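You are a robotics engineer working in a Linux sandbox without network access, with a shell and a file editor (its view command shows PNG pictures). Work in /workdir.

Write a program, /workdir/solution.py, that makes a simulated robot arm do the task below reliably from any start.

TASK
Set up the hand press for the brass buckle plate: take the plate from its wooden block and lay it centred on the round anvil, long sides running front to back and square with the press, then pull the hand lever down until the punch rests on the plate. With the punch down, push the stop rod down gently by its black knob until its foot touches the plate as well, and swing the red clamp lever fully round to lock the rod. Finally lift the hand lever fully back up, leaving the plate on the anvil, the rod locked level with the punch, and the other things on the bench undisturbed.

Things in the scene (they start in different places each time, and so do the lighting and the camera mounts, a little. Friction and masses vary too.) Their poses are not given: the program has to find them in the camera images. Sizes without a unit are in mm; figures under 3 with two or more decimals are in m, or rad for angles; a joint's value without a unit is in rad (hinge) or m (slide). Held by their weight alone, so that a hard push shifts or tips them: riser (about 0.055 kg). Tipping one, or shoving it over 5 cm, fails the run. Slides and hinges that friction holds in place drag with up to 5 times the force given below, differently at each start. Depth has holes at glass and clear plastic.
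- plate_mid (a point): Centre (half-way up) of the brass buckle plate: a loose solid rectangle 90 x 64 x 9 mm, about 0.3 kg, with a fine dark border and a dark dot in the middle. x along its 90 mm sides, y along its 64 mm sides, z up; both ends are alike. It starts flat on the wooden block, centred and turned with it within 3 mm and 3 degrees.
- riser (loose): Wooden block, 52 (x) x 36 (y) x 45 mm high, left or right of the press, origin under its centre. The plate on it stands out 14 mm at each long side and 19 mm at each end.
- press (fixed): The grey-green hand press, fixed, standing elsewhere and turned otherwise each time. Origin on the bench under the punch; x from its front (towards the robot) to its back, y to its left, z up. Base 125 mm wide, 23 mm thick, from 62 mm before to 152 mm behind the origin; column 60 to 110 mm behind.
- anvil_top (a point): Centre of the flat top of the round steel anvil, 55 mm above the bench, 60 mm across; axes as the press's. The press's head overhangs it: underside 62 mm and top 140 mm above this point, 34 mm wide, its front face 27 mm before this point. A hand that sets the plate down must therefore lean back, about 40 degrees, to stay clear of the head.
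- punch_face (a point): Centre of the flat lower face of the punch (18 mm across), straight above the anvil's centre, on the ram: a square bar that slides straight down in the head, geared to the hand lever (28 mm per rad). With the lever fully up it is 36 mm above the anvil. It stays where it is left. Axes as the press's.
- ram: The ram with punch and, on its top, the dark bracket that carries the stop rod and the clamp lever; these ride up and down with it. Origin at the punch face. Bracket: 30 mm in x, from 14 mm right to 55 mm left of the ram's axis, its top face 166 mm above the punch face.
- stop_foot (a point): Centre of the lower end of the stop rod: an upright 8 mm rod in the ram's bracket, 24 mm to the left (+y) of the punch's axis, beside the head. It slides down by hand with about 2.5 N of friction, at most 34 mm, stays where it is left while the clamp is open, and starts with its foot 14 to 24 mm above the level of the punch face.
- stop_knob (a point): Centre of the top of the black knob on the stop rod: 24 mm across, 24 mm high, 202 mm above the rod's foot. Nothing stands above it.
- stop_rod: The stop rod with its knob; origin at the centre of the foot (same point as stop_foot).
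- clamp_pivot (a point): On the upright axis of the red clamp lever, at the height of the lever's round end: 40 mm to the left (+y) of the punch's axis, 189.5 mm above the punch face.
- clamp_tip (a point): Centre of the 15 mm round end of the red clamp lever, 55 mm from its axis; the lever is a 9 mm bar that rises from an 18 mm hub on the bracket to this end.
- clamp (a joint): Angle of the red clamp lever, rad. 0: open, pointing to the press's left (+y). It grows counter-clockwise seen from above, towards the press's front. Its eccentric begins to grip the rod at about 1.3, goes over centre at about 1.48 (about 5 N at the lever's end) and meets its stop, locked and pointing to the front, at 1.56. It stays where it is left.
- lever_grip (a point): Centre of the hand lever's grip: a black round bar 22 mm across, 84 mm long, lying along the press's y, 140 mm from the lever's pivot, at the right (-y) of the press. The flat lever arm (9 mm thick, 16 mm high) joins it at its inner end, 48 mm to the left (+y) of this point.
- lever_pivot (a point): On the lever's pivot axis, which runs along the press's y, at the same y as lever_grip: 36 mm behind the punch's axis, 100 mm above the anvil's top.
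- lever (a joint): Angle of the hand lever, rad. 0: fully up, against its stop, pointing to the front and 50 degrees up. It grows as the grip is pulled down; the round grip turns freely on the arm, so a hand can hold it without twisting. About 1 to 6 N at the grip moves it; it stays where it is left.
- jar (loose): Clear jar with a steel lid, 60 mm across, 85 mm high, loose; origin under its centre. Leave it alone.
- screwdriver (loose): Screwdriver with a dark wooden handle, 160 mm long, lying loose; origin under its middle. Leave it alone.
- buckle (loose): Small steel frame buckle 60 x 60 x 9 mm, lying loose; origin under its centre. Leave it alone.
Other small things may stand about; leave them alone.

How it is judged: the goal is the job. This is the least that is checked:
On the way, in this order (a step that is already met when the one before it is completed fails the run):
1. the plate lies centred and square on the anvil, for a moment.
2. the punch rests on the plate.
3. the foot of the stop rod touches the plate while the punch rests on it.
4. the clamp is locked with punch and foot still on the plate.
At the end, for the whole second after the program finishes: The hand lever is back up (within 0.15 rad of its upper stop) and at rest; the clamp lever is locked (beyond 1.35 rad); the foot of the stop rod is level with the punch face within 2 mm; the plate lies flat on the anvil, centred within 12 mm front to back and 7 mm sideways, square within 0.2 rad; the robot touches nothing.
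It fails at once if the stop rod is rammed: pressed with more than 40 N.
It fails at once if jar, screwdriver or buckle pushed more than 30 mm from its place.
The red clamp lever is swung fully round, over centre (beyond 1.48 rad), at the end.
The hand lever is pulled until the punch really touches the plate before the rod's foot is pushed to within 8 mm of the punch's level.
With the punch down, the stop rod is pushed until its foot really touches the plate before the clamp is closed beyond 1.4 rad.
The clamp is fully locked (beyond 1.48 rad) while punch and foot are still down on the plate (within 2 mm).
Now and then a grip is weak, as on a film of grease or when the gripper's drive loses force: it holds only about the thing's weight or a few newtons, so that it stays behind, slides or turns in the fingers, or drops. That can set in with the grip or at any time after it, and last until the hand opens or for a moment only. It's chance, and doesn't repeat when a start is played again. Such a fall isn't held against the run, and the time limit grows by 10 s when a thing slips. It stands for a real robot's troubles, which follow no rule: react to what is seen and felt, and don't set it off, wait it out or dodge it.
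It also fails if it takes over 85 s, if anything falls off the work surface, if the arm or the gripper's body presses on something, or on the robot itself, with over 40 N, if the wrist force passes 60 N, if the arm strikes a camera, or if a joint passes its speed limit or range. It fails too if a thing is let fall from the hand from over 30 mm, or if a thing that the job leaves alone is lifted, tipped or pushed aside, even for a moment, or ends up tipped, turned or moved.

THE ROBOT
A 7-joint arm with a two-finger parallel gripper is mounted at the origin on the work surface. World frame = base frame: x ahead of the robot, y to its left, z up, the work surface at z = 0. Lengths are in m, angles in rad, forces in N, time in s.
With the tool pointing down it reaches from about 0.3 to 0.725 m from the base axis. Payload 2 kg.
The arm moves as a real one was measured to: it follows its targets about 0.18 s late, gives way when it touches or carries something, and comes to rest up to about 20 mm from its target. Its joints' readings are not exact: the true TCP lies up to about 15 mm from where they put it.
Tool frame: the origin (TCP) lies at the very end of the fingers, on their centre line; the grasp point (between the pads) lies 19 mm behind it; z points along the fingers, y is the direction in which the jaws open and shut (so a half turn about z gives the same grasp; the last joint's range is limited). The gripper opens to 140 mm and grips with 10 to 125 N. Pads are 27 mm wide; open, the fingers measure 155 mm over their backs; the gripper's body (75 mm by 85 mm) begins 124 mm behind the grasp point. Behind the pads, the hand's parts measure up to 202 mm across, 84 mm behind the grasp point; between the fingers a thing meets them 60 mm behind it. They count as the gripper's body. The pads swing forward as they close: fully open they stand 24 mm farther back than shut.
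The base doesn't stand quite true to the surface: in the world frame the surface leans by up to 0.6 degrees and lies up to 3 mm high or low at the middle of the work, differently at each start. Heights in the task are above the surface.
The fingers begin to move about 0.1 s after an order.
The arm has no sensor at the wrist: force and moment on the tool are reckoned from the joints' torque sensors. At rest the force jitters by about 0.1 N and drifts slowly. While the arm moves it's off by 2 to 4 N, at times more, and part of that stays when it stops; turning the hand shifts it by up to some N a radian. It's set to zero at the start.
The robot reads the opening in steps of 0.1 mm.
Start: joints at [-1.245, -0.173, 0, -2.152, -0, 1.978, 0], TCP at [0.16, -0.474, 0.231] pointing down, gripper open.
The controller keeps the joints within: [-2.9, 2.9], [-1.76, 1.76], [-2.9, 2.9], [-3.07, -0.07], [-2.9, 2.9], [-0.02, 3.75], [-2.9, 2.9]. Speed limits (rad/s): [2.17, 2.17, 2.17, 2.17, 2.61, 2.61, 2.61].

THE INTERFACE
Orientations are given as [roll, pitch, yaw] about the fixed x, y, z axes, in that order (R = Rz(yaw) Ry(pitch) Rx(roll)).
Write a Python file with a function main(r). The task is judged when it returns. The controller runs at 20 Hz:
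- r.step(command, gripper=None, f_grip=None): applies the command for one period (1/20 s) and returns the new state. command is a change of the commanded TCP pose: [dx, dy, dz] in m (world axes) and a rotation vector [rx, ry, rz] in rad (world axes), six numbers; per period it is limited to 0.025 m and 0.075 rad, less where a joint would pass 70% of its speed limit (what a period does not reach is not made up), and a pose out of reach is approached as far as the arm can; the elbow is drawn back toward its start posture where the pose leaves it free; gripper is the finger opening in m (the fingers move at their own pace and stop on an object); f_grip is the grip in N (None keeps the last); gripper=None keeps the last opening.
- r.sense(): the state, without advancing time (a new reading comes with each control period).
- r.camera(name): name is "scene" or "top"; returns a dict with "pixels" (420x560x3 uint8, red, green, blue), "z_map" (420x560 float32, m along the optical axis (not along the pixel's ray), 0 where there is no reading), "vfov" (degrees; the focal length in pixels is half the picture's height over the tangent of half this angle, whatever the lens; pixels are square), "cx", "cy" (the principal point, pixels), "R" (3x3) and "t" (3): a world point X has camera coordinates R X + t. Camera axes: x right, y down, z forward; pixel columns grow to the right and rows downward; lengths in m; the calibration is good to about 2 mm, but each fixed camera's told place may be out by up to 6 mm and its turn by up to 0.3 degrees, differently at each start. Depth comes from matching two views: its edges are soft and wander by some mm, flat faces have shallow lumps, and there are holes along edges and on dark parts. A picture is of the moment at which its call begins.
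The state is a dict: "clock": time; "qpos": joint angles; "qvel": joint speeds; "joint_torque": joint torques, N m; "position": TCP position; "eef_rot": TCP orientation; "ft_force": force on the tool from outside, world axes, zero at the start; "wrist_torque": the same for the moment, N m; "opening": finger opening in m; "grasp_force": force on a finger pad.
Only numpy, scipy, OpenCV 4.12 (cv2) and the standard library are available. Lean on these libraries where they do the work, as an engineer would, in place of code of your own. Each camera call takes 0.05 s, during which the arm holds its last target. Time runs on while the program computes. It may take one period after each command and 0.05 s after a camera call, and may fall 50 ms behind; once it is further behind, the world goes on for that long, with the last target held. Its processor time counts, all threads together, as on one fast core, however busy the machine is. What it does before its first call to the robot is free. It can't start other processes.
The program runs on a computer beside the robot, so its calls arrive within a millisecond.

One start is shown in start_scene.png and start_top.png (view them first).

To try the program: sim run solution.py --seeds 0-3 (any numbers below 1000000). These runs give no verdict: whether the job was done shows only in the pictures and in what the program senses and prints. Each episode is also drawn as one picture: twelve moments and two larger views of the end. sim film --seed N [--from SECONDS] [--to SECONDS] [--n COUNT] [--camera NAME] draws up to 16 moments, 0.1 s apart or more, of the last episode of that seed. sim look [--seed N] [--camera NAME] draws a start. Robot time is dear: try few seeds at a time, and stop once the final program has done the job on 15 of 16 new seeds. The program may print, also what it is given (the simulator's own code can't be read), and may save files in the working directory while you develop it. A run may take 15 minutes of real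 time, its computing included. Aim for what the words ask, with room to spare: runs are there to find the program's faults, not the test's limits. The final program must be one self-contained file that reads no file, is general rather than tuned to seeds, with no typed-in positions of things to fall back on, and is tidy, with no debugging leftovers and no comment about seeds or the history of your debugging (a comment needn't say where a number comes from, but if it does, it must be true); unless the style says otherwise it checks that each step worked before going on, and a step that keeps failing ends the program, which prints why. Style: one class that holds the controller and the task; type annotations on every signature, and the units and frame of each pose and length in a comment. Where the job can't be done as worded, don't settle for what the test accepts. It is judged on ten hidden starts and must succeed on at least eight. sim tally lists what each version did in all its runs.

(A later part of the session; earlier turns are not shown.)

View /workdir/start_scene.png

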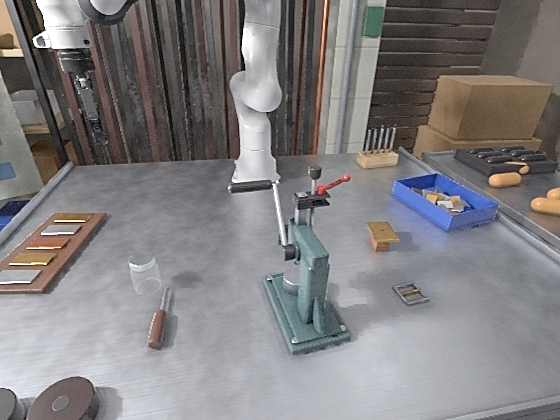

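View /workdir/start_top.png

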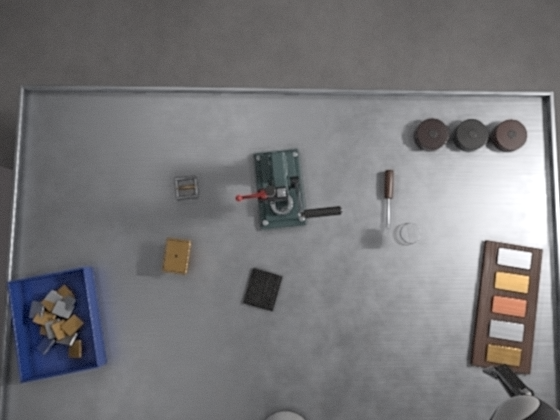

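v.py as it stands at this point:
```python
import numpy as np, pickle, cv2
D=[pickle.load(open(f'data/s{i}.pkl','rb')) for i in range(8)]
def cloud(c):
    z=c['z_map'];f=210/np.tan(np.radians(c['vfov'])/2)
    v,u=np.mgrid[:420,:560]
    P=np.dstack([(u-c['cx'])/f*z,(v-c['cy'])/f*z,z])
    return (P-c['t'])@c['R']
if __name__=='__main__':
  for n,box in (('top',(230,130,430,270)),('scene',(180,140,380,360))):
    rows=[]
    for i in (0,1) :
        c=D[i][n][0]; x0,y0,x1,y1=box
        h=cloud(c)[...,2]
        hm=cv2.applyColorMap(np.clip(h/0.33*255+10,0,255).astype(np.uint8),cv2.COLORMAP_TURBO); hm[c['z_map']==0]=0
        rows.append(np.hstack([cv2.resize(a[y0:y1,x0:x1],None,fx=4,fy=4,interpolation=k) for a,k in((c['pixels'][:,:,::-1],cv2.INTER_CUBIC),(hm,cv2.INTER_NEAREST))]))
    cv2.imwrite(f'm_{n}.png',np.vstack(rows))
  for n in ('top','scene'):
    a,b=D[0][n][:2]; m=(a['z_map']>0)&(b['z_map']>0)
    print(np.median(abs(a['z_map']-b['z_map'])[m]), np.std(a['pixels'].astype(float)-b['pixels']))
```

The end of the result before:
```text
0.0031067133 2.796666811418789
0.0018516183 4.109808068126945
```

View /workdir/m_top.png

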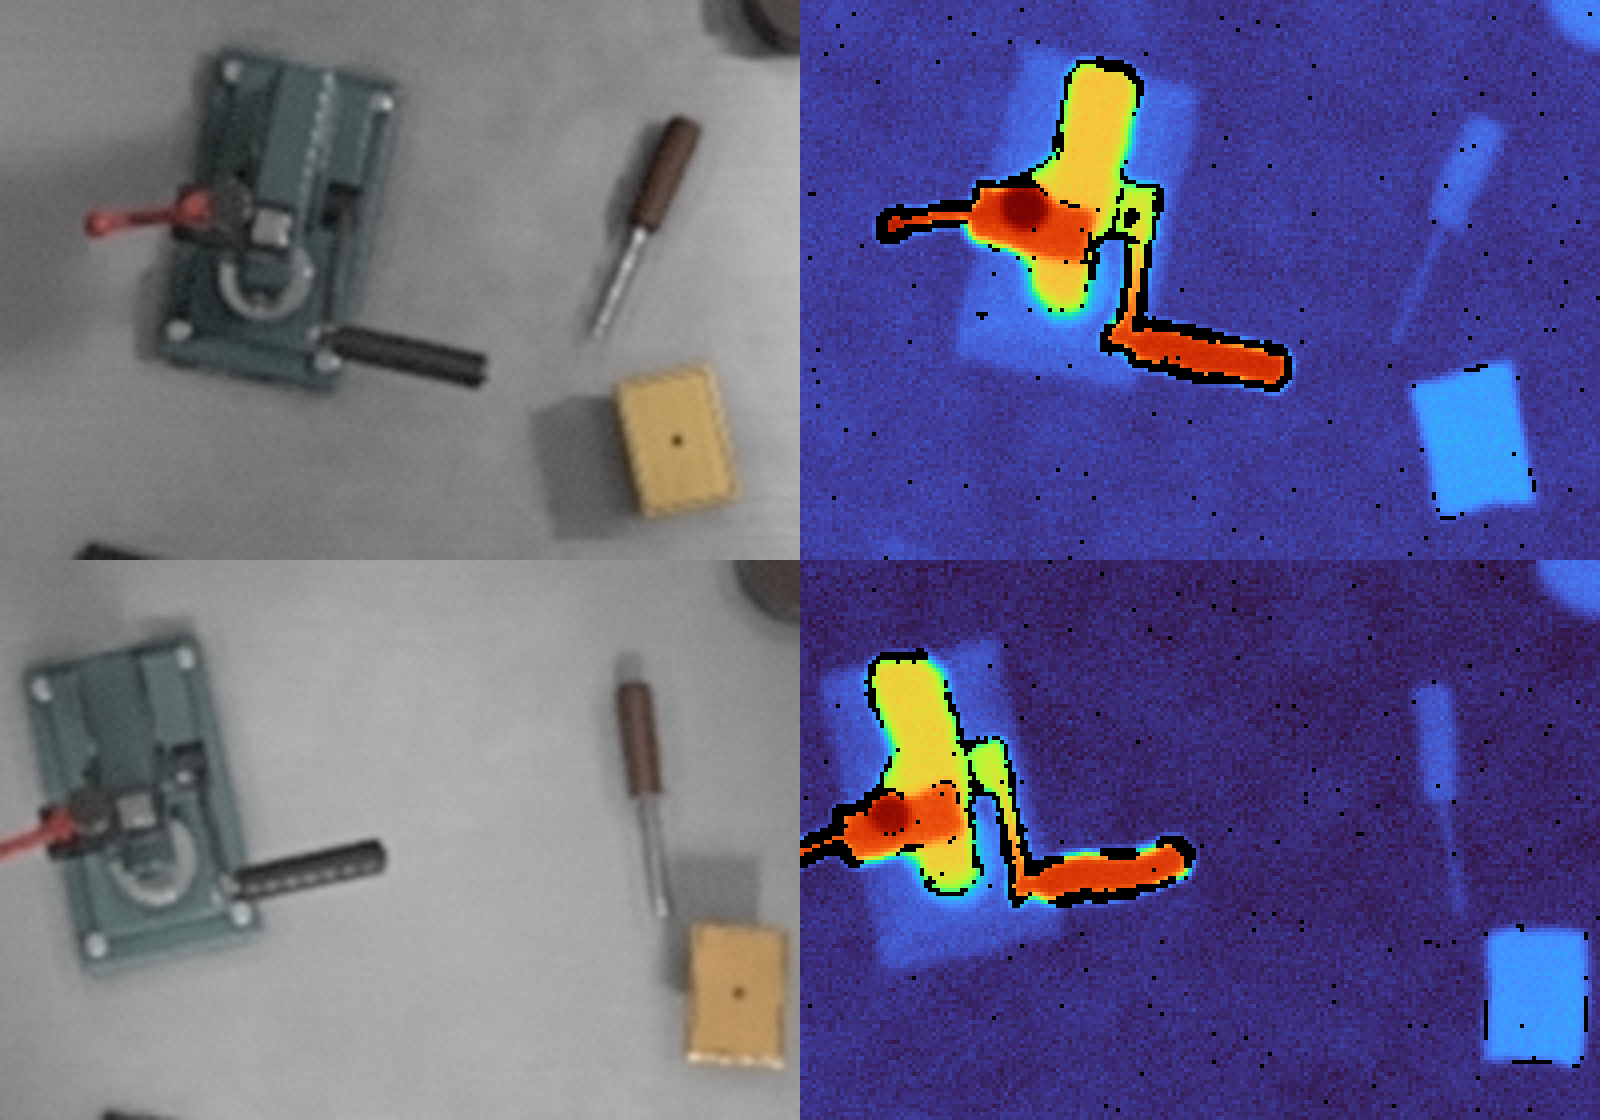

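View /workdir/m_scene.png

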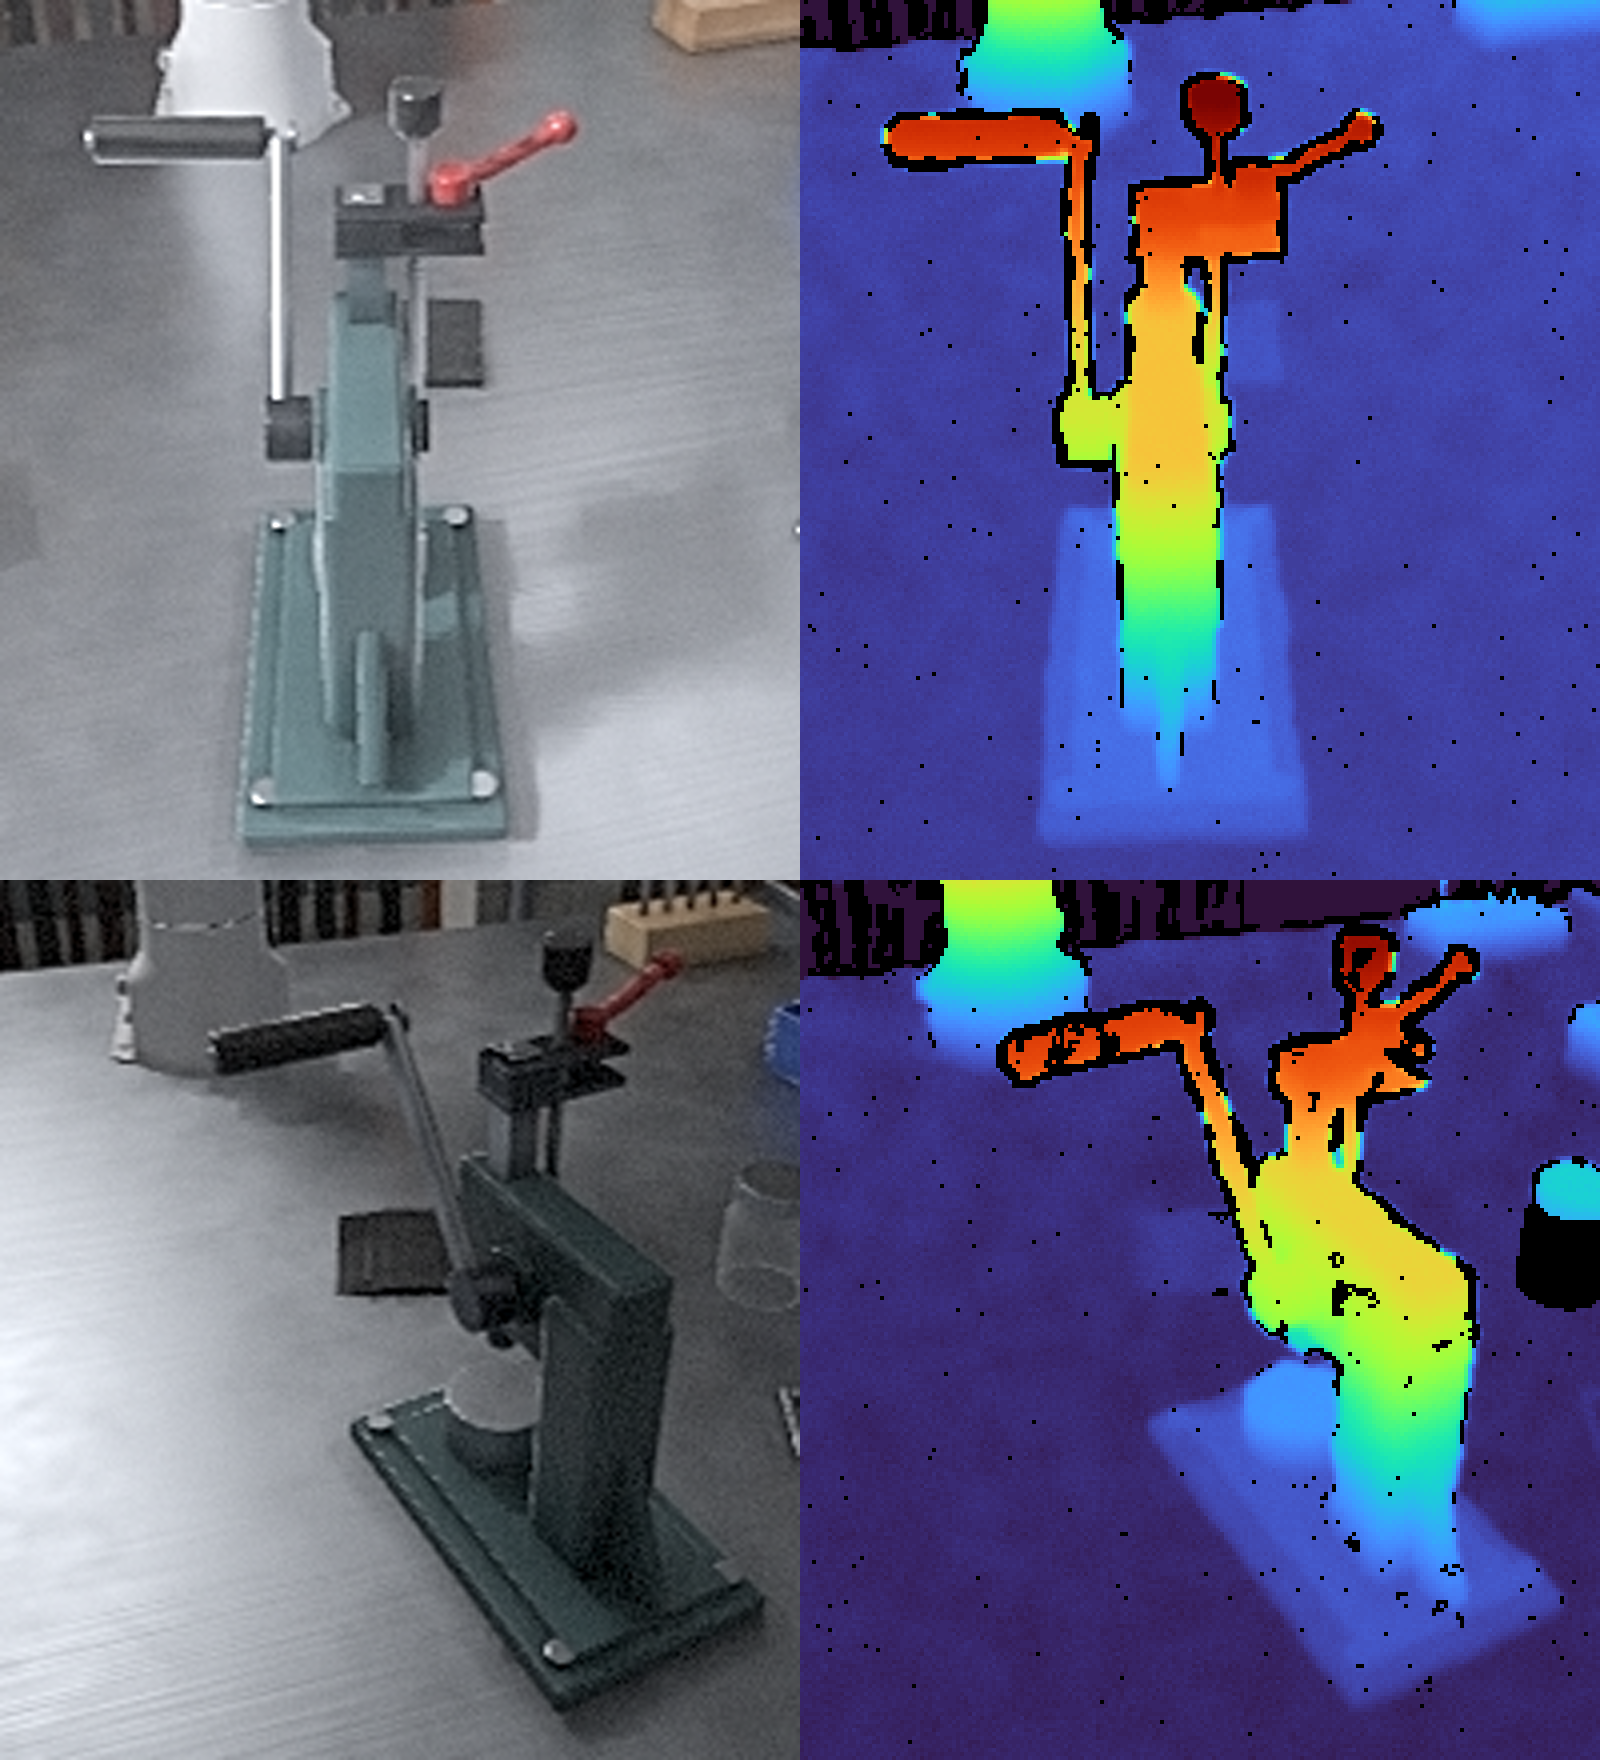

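```bash
cd /workdir; cat > p1.py <<'E'
import numpy as np, pickle, cv2
from scipy.optimize import least_squares
from scipy.special import erf
from v import D
def avg(cs):
    Z=np.array([c['z_map'] for c in cs]); n=(Z>0).sum(0)
    c=dict(cs[0]); c['z_map']=np.where(n>=2,Z.sum(0)/np.maximum(n,1),0); c['pixels']=np.mean([c['pixels'] for c in cs],0); return c
from v import cloud
def plane(P,ok):
    m=ok&(P[...,0]>.3)&(P[...,0]<.85)&(abs(P[...,1])<.45)&(abs(P[...,2])<.02)
    Q=P[m]; A=np.c_[Q[:,:2],np.ones(len(Q))]; k=np.ones(len(Q),bool)
    for t in(.008,.005,.004,.004):
        w=np.linalg.lstsq(A[k],Q[k,2],rcond=None)[0]; k=abs(A@w-Q[:,2])<t
    return w,np.std((A@w-Q[:,2])[k])
out=[];fits=[]
for i,d in enumerate(D):
  row=[]
  for n in('top','scene'):
    c=avg(d[n]);P=cloud(c);ok=c['z_map']>0
    w,sd=plane(P,ok); h=P[...,2]-P[...,0]*w[0]-P[...,1]*w[1]-w[2]
    if n=='top':
        px=c['pixels'];g=(px[...,1]-px[...,0])/(px.sum(2)+15)
        m=((g>.04)&(px[...,2]<px[...,1]*1.15)&ok&(h>.008)&(h<.03)).astype(np.uint8)
        k,l,st,_=cv2.connectedComponentsWithStats(cv2.dilate(m,np.ones((7,7))))
        m=(l==1+st[1:,4].argmax())&(m>0)
        (cx,cy),(a,b),an=cv2.minAreaRect(P[m][:,:2].astype(np.float32))
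        an=np.radians(an)+(np.pi/2 if b>a else 0); an=(an+np.pi/2)%np.pi-np.pi/2
        x0=np.array([cx-.045*np.cos(an),cy-.045*np.sin(an),an])
    def loc(p,Q):
        c_,s=np.cos(p[2]),np.sin(p[2]);q=Q[...,:2]-p[:2]
        return q[...,0]*c_+q[...,1]*s,-q[...,0]*s+q[...,1]*c_
    x,y=loc(x0,P); sd_=np.maximum(abs(x-.045)-.107,abs(y)-.0625)
    m=ok&(abs(sd_)<.015)&(h<.03)
    def res(p):
        x,y=loc(p,P[m]);s=np.maximum(abs(x-.045)-.107,abs(y)-.0625)
        return (h[m]-p[3]*.5*(1-erf((s-p[4])/p[5])))/.002
    f=least_squares(res,np.r_[x0,.018,0,.005],loss='soft_l1',x_scale=[.001,.001,.01,.001,.001,.001]).x
    print(i,n,np.round(w*1000,1),round(sd*1000,2),np.round(x0*1000,1),np.round(f*1000,1))
    if n=='top': ft=f
    x,y=loc(ft,P); row.append((x,y,h,ok,c,w,ft))
  fits.append(row)
pickle.dump(fits,open('fits.pkl','wb'))
# ortho views of pooled clouds
S=3000
ims=[]
for j in(0,1):
  r=[]
  for ax in((1,0),(0,2),(1,2)):
    im=np.full((1000,900 if ax[0]==0 else 800,3),255,np.uint8)
    for row in fits:
        x,y,h,ok,c,w,ft=row[j]; m=ok&(x>-.13)&(x<.17)&(y>-.15)&(y<.115)&(h>.006)
        Q=np.c_[x[m]+.13,y[m]+.15,h[m]];col=np.clip(c['pixels'][m][:,::-1]*1.3,0,255)
        for q,cc in zip(Q,col): cv2.circle(im,(int(q[ax[0]]*S),int(999-q[ax[1]]*S)),1,cc.tolist(),-1)
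    off=(.13,.15,0)
    for t in np.arange(-.15,.35,.05):
        cv2.line(im,(int((t+off[ax[0]])*S),0),(int((t+off[ax[0]])*S),999),(255,150,0) if abs(t)>1e-6 else (0,0,255),1)
        cv2.line(im,(0,int(999-(t+off[ax[1]])*S)),(999,int(999-(t+off[ax[1]])*S)),(255,150,0) if abs(t)>1e-6 else (0,0,255),1)
    r.append(im)
  ims.append(np.hstack(r))
cv2.imwrite('m.png',cv2.resize(np.vstack(ims),None,fx=.75,fy=.75,interpolation=cv2.INTER_AREA))
E
python3 p1.py
```

View /workdir/m.png

```text
0 top [-0.6  6.3  6.9] 1.74 [ 585.5  -57.2 1287. ] [ 553.5  -74.4 1107.5  -10.9  -47.5    8.7]
0 scene [-4.4  9.2 10.6] 0.93 [ 585.5  -57.2 1287. ] [ 644.1  -82.5 1289.9   21.8  -44.9    5.3]
1 top [-10.6   3.8   4.9] 1.77 [  572.4   108.8 -1389.8] [  574.8    85.3 -1710.7    -2.3   -38.2     5.2]
1 scene [-8.4  0.9  1.8] 0.9 [  572.4   108.8 -1389.8] [  613.5   108.2 -1114.3    23.2   -35.4     9.5]
2 top [ 4.1  7.5 -2.9] 1.8 [ 581.7  -56.3 1504.5] [ 7.8980e+02 -5.5200e+01  1.6782e+03 -1.1000e+00  2.0600e+02 -0.0000e+00]
2 scene [ 0.8 10.8 -4.3] 0.91 [ 581.7  -56.3 1504.5] [ 534.6  -34.9 1301.9    4.    34.9   -4.4]
3 top [ 9.7 -0.9 -0.9] 1.79 [  574.     16.4 -1545.7] [  577.6    53.5 -1449.8     2.2     9.      3.3]
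3 scene [ 11.6   1.  -11.5] 0.94 [  574.     16.4 -1545.7] [  601.1    22.4 -1079.1    23.9   -34.9     8.7]
4 top [-6.4 -0.1  6.2] 1.78 [570.4  -7.8 848.9] [ 567.   -12.1  833.7 -324.4  171.3  -34.8]
4 scene [-10.5  -2.7  13.6] 0.92 [570.4  -7.8 848.9] [630.  -40.4 924.5  22.7 -37.8   9.8]
5 top [-1.6  8.8 -2.1] 1.78 [563.9  16.6 970.6] [ 659.2   46.3 2035.6 -525.9  293.4  -75. ]
5 scene [-2.3  5.4  4.6] 0.94 [563.9  16.6 970.6] [ 627.9   -6.1 1058.2   22.8  -39.3    8.4]
6 top [-5.6 -1.   8.3] 1.76 [685.9 -86.7 626.3] [624.2 -24.6 561.4  21.6 -19.1  12.6]
6 scene [-4.8  3.5  5.8] 0.92 [685.9 -86.7 626.3] [648.7 -53.8 933.7  22.6 -20.1   6.5]
7 top [ 8.6  7.8 -2.5] 1.76 [550.2  27.5 929.1] [ 624.7  -42.1  961.2 -542.9  281.9  -71.8]
7 scene [2.2 8.8 1. ] 0.88 [550.2  27.5 929.1] [614.5  17.3 764.6  23.6 -39.1  12.1]
```

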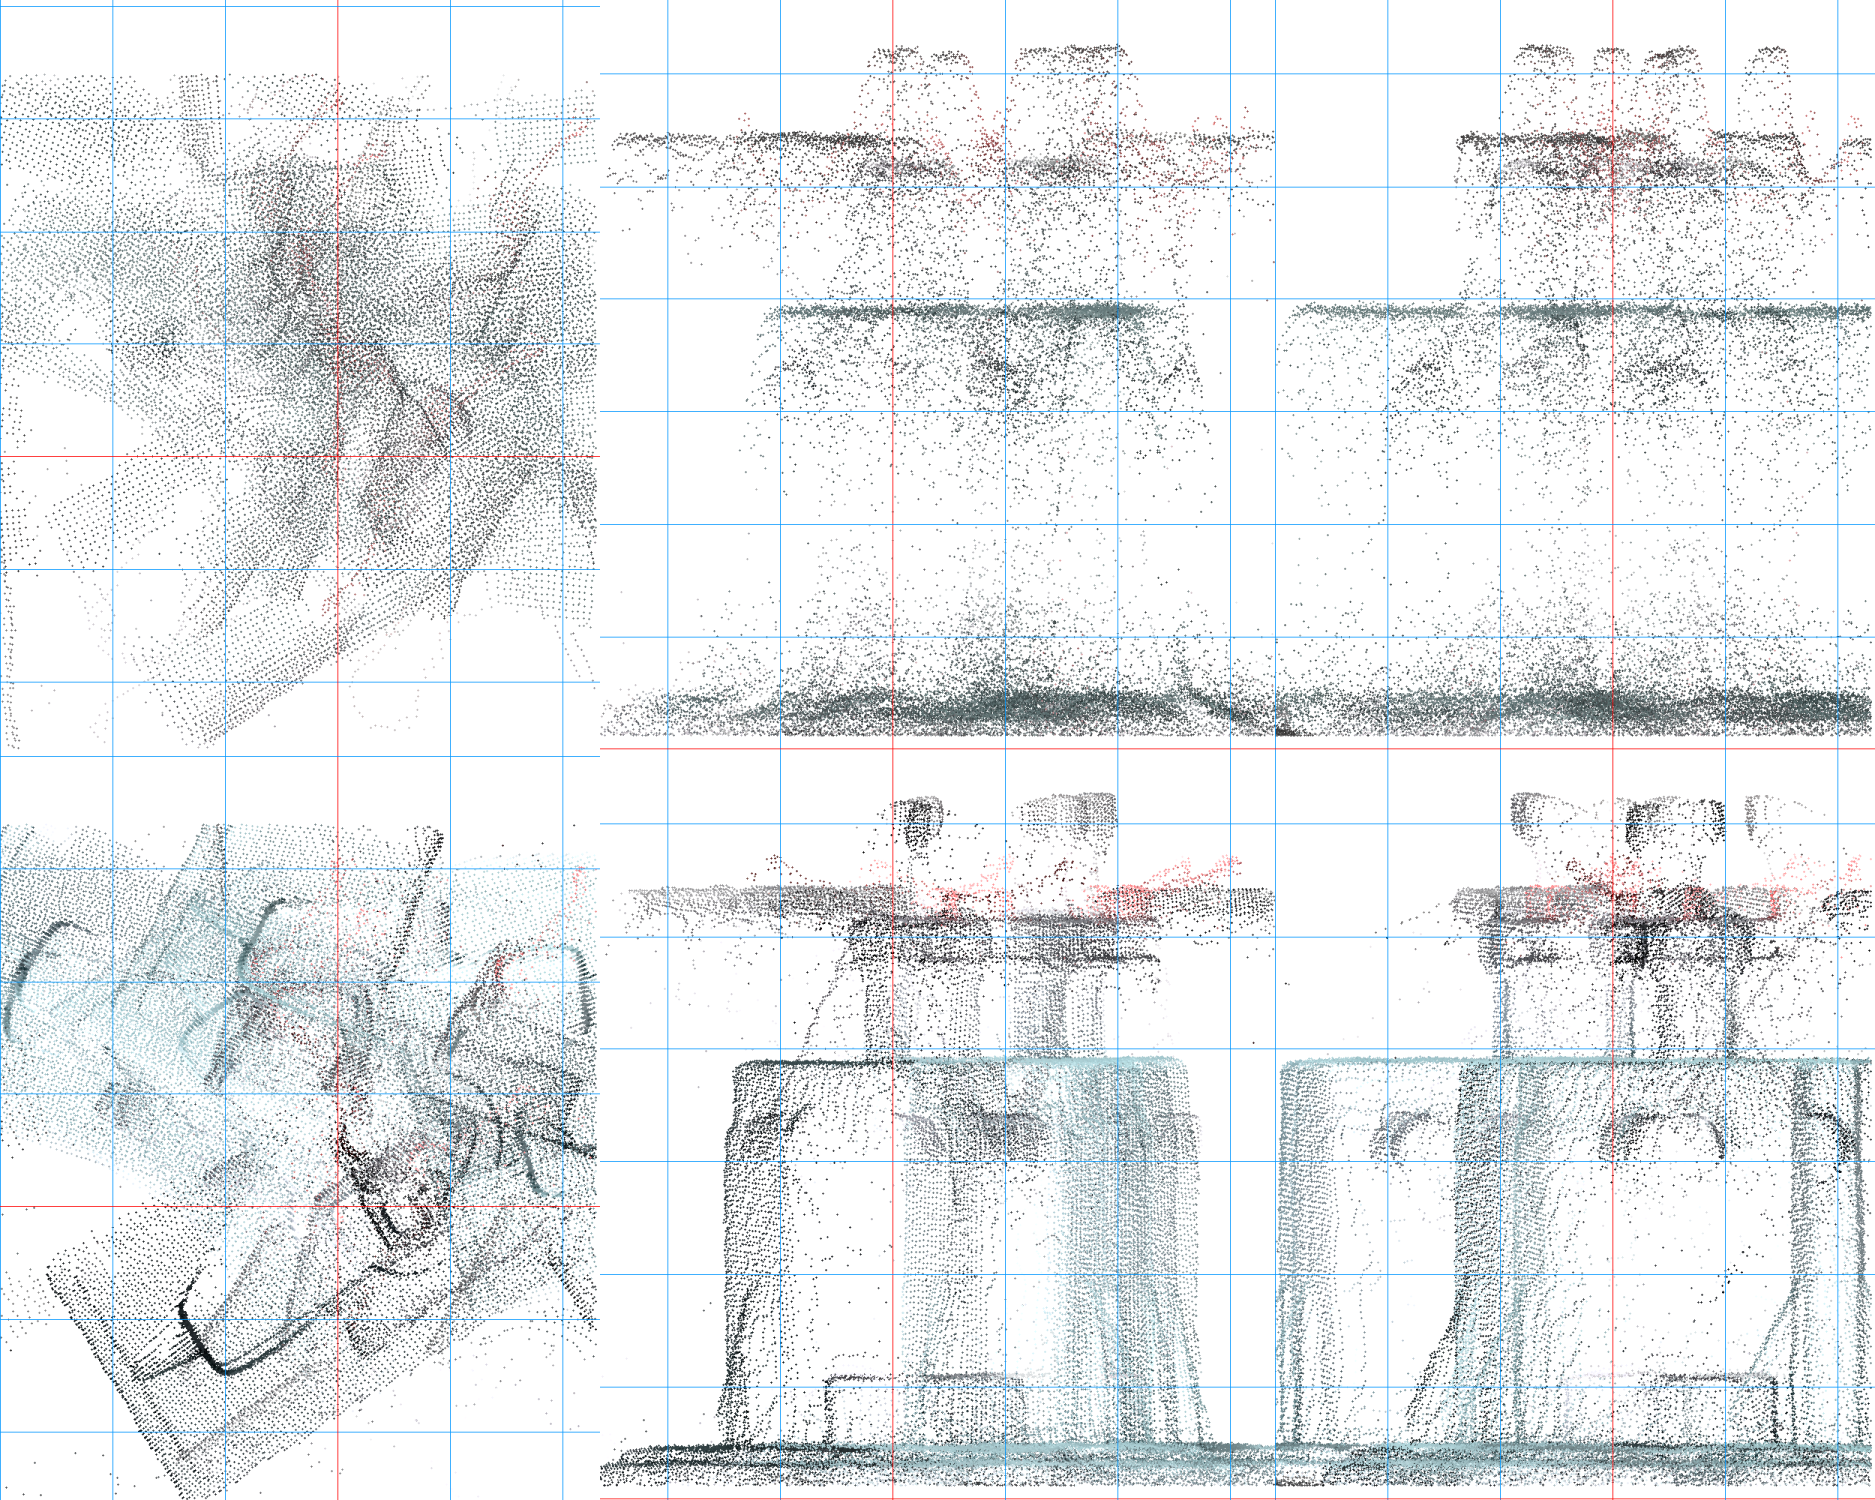

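```bash
cd /workdir; cat > t.py <<'E'
import numpy as np,cv2
from v import *
ims=[]
for d in D:
    px=np.mean([c['pixels'] for c in d['top']],0);g=(px[...,1]-px[...,0])/(px.sum(2)+15)
    ims.append(np.clip(g*1500+60,0,255)[120:260,220:380].astype(np.uint8))
cv2.imwrite('m.png',cv2.resize(np.vstack([np.hstack(ims[:4]),np.hstack(ims[4:])]),None,fx=2.5,fy=2.5))
E
python3 t.py
```

View /workdir/m.png

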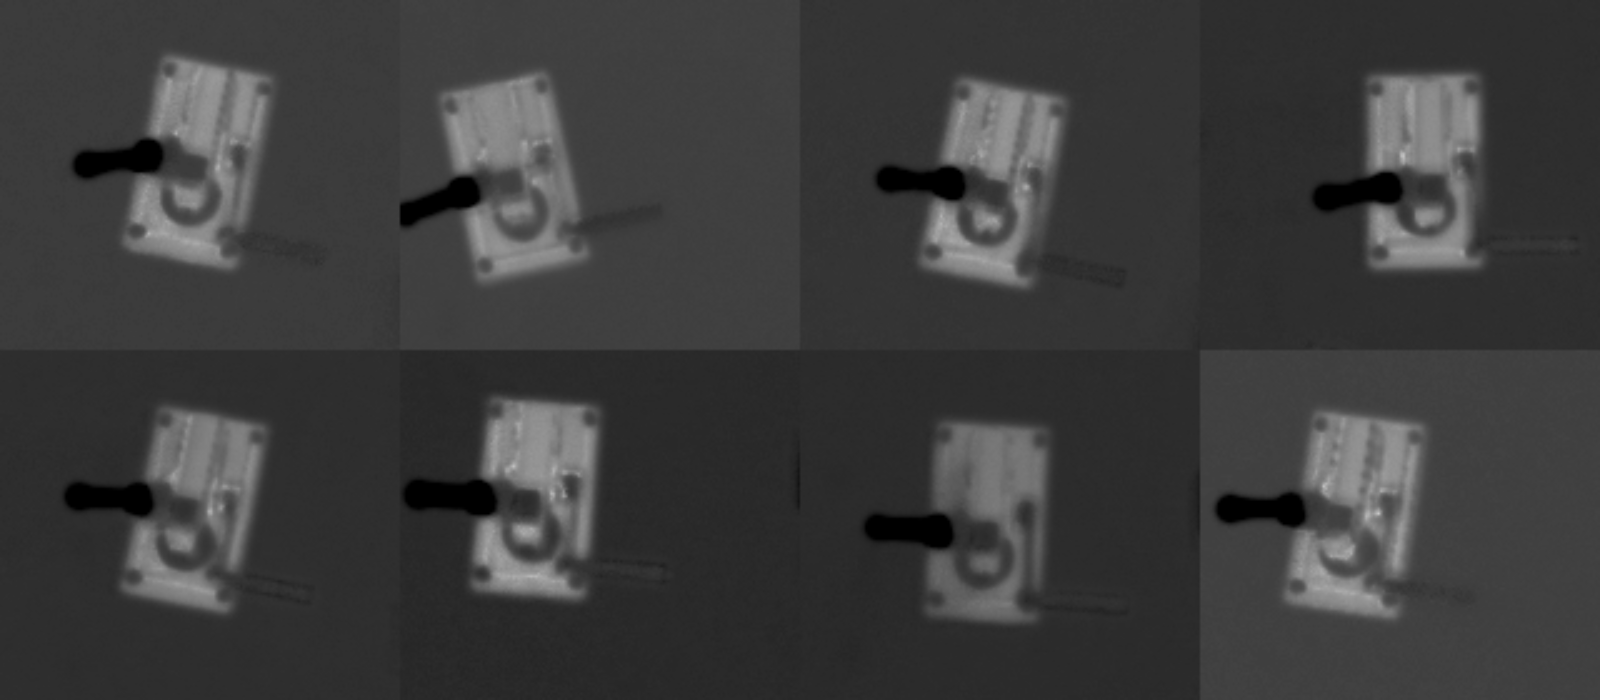

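```bash
cd /workdir; python3 - <<'E'
s=open('p1.py').read()
s=s.replace("px=c['pixels'];g=(px[...,1]-px[...,0])/(px.sum(2)+15)","px=c['pixels'];bm=np.median(px[ok&(abs(h)<.003)],0);px=px*bm.mean()/bm;g=(px[...,1]-px[...,0])/(px.sum(2)+15)")
s=s.replace("(g>.04)","(g>.025)").replace("P[m][:,:2].astype","(1000*P[m][:,:2]).astype").replace("        an=np.radians","        cx/=1000;cy/=1000\n        an=np.radians")
s=s.replace("&(h>.008)&(h<.03)","&(h>.005)&(h<.03)")
open('p1.py','w').write(s)
E
python3 p1.py
cat > t.py <<'E'
import numpy as np,cv2,pickle
F=pickle.load(open('fits.pkl','rb'))
rows=[]
for z in(.02,.055,.262):
  ims=[]
  for row in F:
    x,y,h,ok,c,w,p=row[0]
    X,Y=np.meshgrid(np.arange(.17,-.1,-.0005),np.arange(.12,-.15,-.0005),indexing='ij')
    W=np.dstack([p[0]+X*np.cos(p[2])-Y*np.sin(p[2]),p[1]+X*np.sin(p[2])+Y*np.cos(p[2]),X*0]);W[...,2]=W[...,0]*w[0]+W[...,1]*w[1]+w[2]
    n=np.array([-w[0],-w[1],1]);W=W+z*n
    C=W@c['R'].T+c['t'];f=210/np.tan(np.radians(c['vfov'])/2)
    ims.append(cv2.remap(c['pixels'].astype(np.float32),(C[...,0]/C[...,2]*f+c['cx']).astype(np.float32),(C[...,1]/C[...,2]*f+c['cy']).astype(np.float32),cv2.INTER_CUBIC))
  im=np.clip(np.mean(ims,0)[:,:,::-1]*1.5,0,255).astype(np.uint8).copy()
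  uv=lambda x,y:(int(round((.12-y)*2000)),int(round((.17-x)*2000)))
  if z==.02: cv2.rectangle(im,uv(.152,.0625),uv(-.062,-.0625),(0,0,255),1)
  if z==.055: cv2.circle(im,uv(0,0),60,(0,0,255),1)
  if z==.262:
     cv2.rectangle(im,uv(-.043,-.046),uv(-.065,-.130),(0,0,255),1);cv2.rectangle(im,uv(.015,.055),uv(-.015,-.014),(0,0,255),1)
  rows.append(im)
cv2.imwrite('m2.png',np.hstack(rows))
E
python3 t.py
```

View /workdir/m.png

View /workdir/m2.png

```text
0 top [-0.6  6.3  6.9] 1.74 [  596.5    32.2 -1511.4] [  633.2   -17.7 -1666.6    -6.3    71.8   -15.1]
0 scene [-4.4  9.2 10.6] 0.93 [  596.5    32.2 -1511.4] [  336.9   141.9 -1708.2    15.2   280.6    -3.8]
1 top [-10.6   3.8   4.9] 1.77 [  572.2   102.2 -1385.2] [  584.9    59.1 -2114.     -3.2   -56.5     7.3]
1 scene [-8.4  0.9  1.8] 0.9 [  572.2   102.2 -1385.2] [  605.6   108.6 -1113.2    23.3   -32.1    10.3]
2 top [ 4.1  7.5 -2.9] 1.8 [  576.5    30.  -1543.2] [  616.5     3.5 -1338.1  -356.6   178.    -58.1]
2 scene [ 0.8 10.8 -4.3] 0.91 [  576.5    30.  -1543.2] [  528.7    22.6 -1611.9   289.3   274.2  -128.5]
3 top [ 9.7 -0.9 -0.9] 1.79 [  689.3    11.9 -1514.3] [ 7.26900e+02  1.45000e+01 -1.50950e+03  2.89619e+04 -1.09900e+02
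  2.39000e+01]
3 scene [ 11.6   1.  -11.5] 0.94 [  689.3    11.9 -1514.3] [  683.4    18.4 -1544.      2.3    -4.3     0. ]
4 top [-6.4 -0.1  6.2] 1.78 [ 600.   -33.3 1372.5] [ 661.4  -33.3 1449.7   25.7  -37.1   10.2]
4 scene [-10.5  -2.7  13.6] 0.92 [ 600.   -33.3 1372.5] [ 660.8  -50.6 1376.2   22.3  -45.6    5. ]
5 top [-1.6  8.8 -2.1] 1.78 [ 594.8   -4.3 1458.2] [618.9   9.5 841.7  28.2 -22.1  10.7]
5 scene [-2.3  5.4  4.6] 0.94 [ 594.8   -4.3 1458.2] [ 656.9  -14.  1461.5   23.1  -45.3    5.7]
6 top [-5.6 -1.   8.3] 1.76 [635.8 -20.9 -57.2] [614.8 -18.6 -59.6  22.2  -3.6  10.9]
6 scene [-4.8  3.5  5.8] 0.92 [635.8 -20.9 -57.2] [ 6.159e+02 -1.920e+01 -5.130e+01  1.720e+01  1.000e-01  3.300e+00]
7 top [ 8.6  7.8 -2.5] 1.76 [ 582.9    6.4 1390.6] [ 567.6   16.7 -123.6   22.1  -38.3    8. ]
7 scene [2.2 8.8 1. ] 0.88 [ 582.9    6.4 1390.6] [598.   44.1  59.2  21.7  -4.5  11.3]
```

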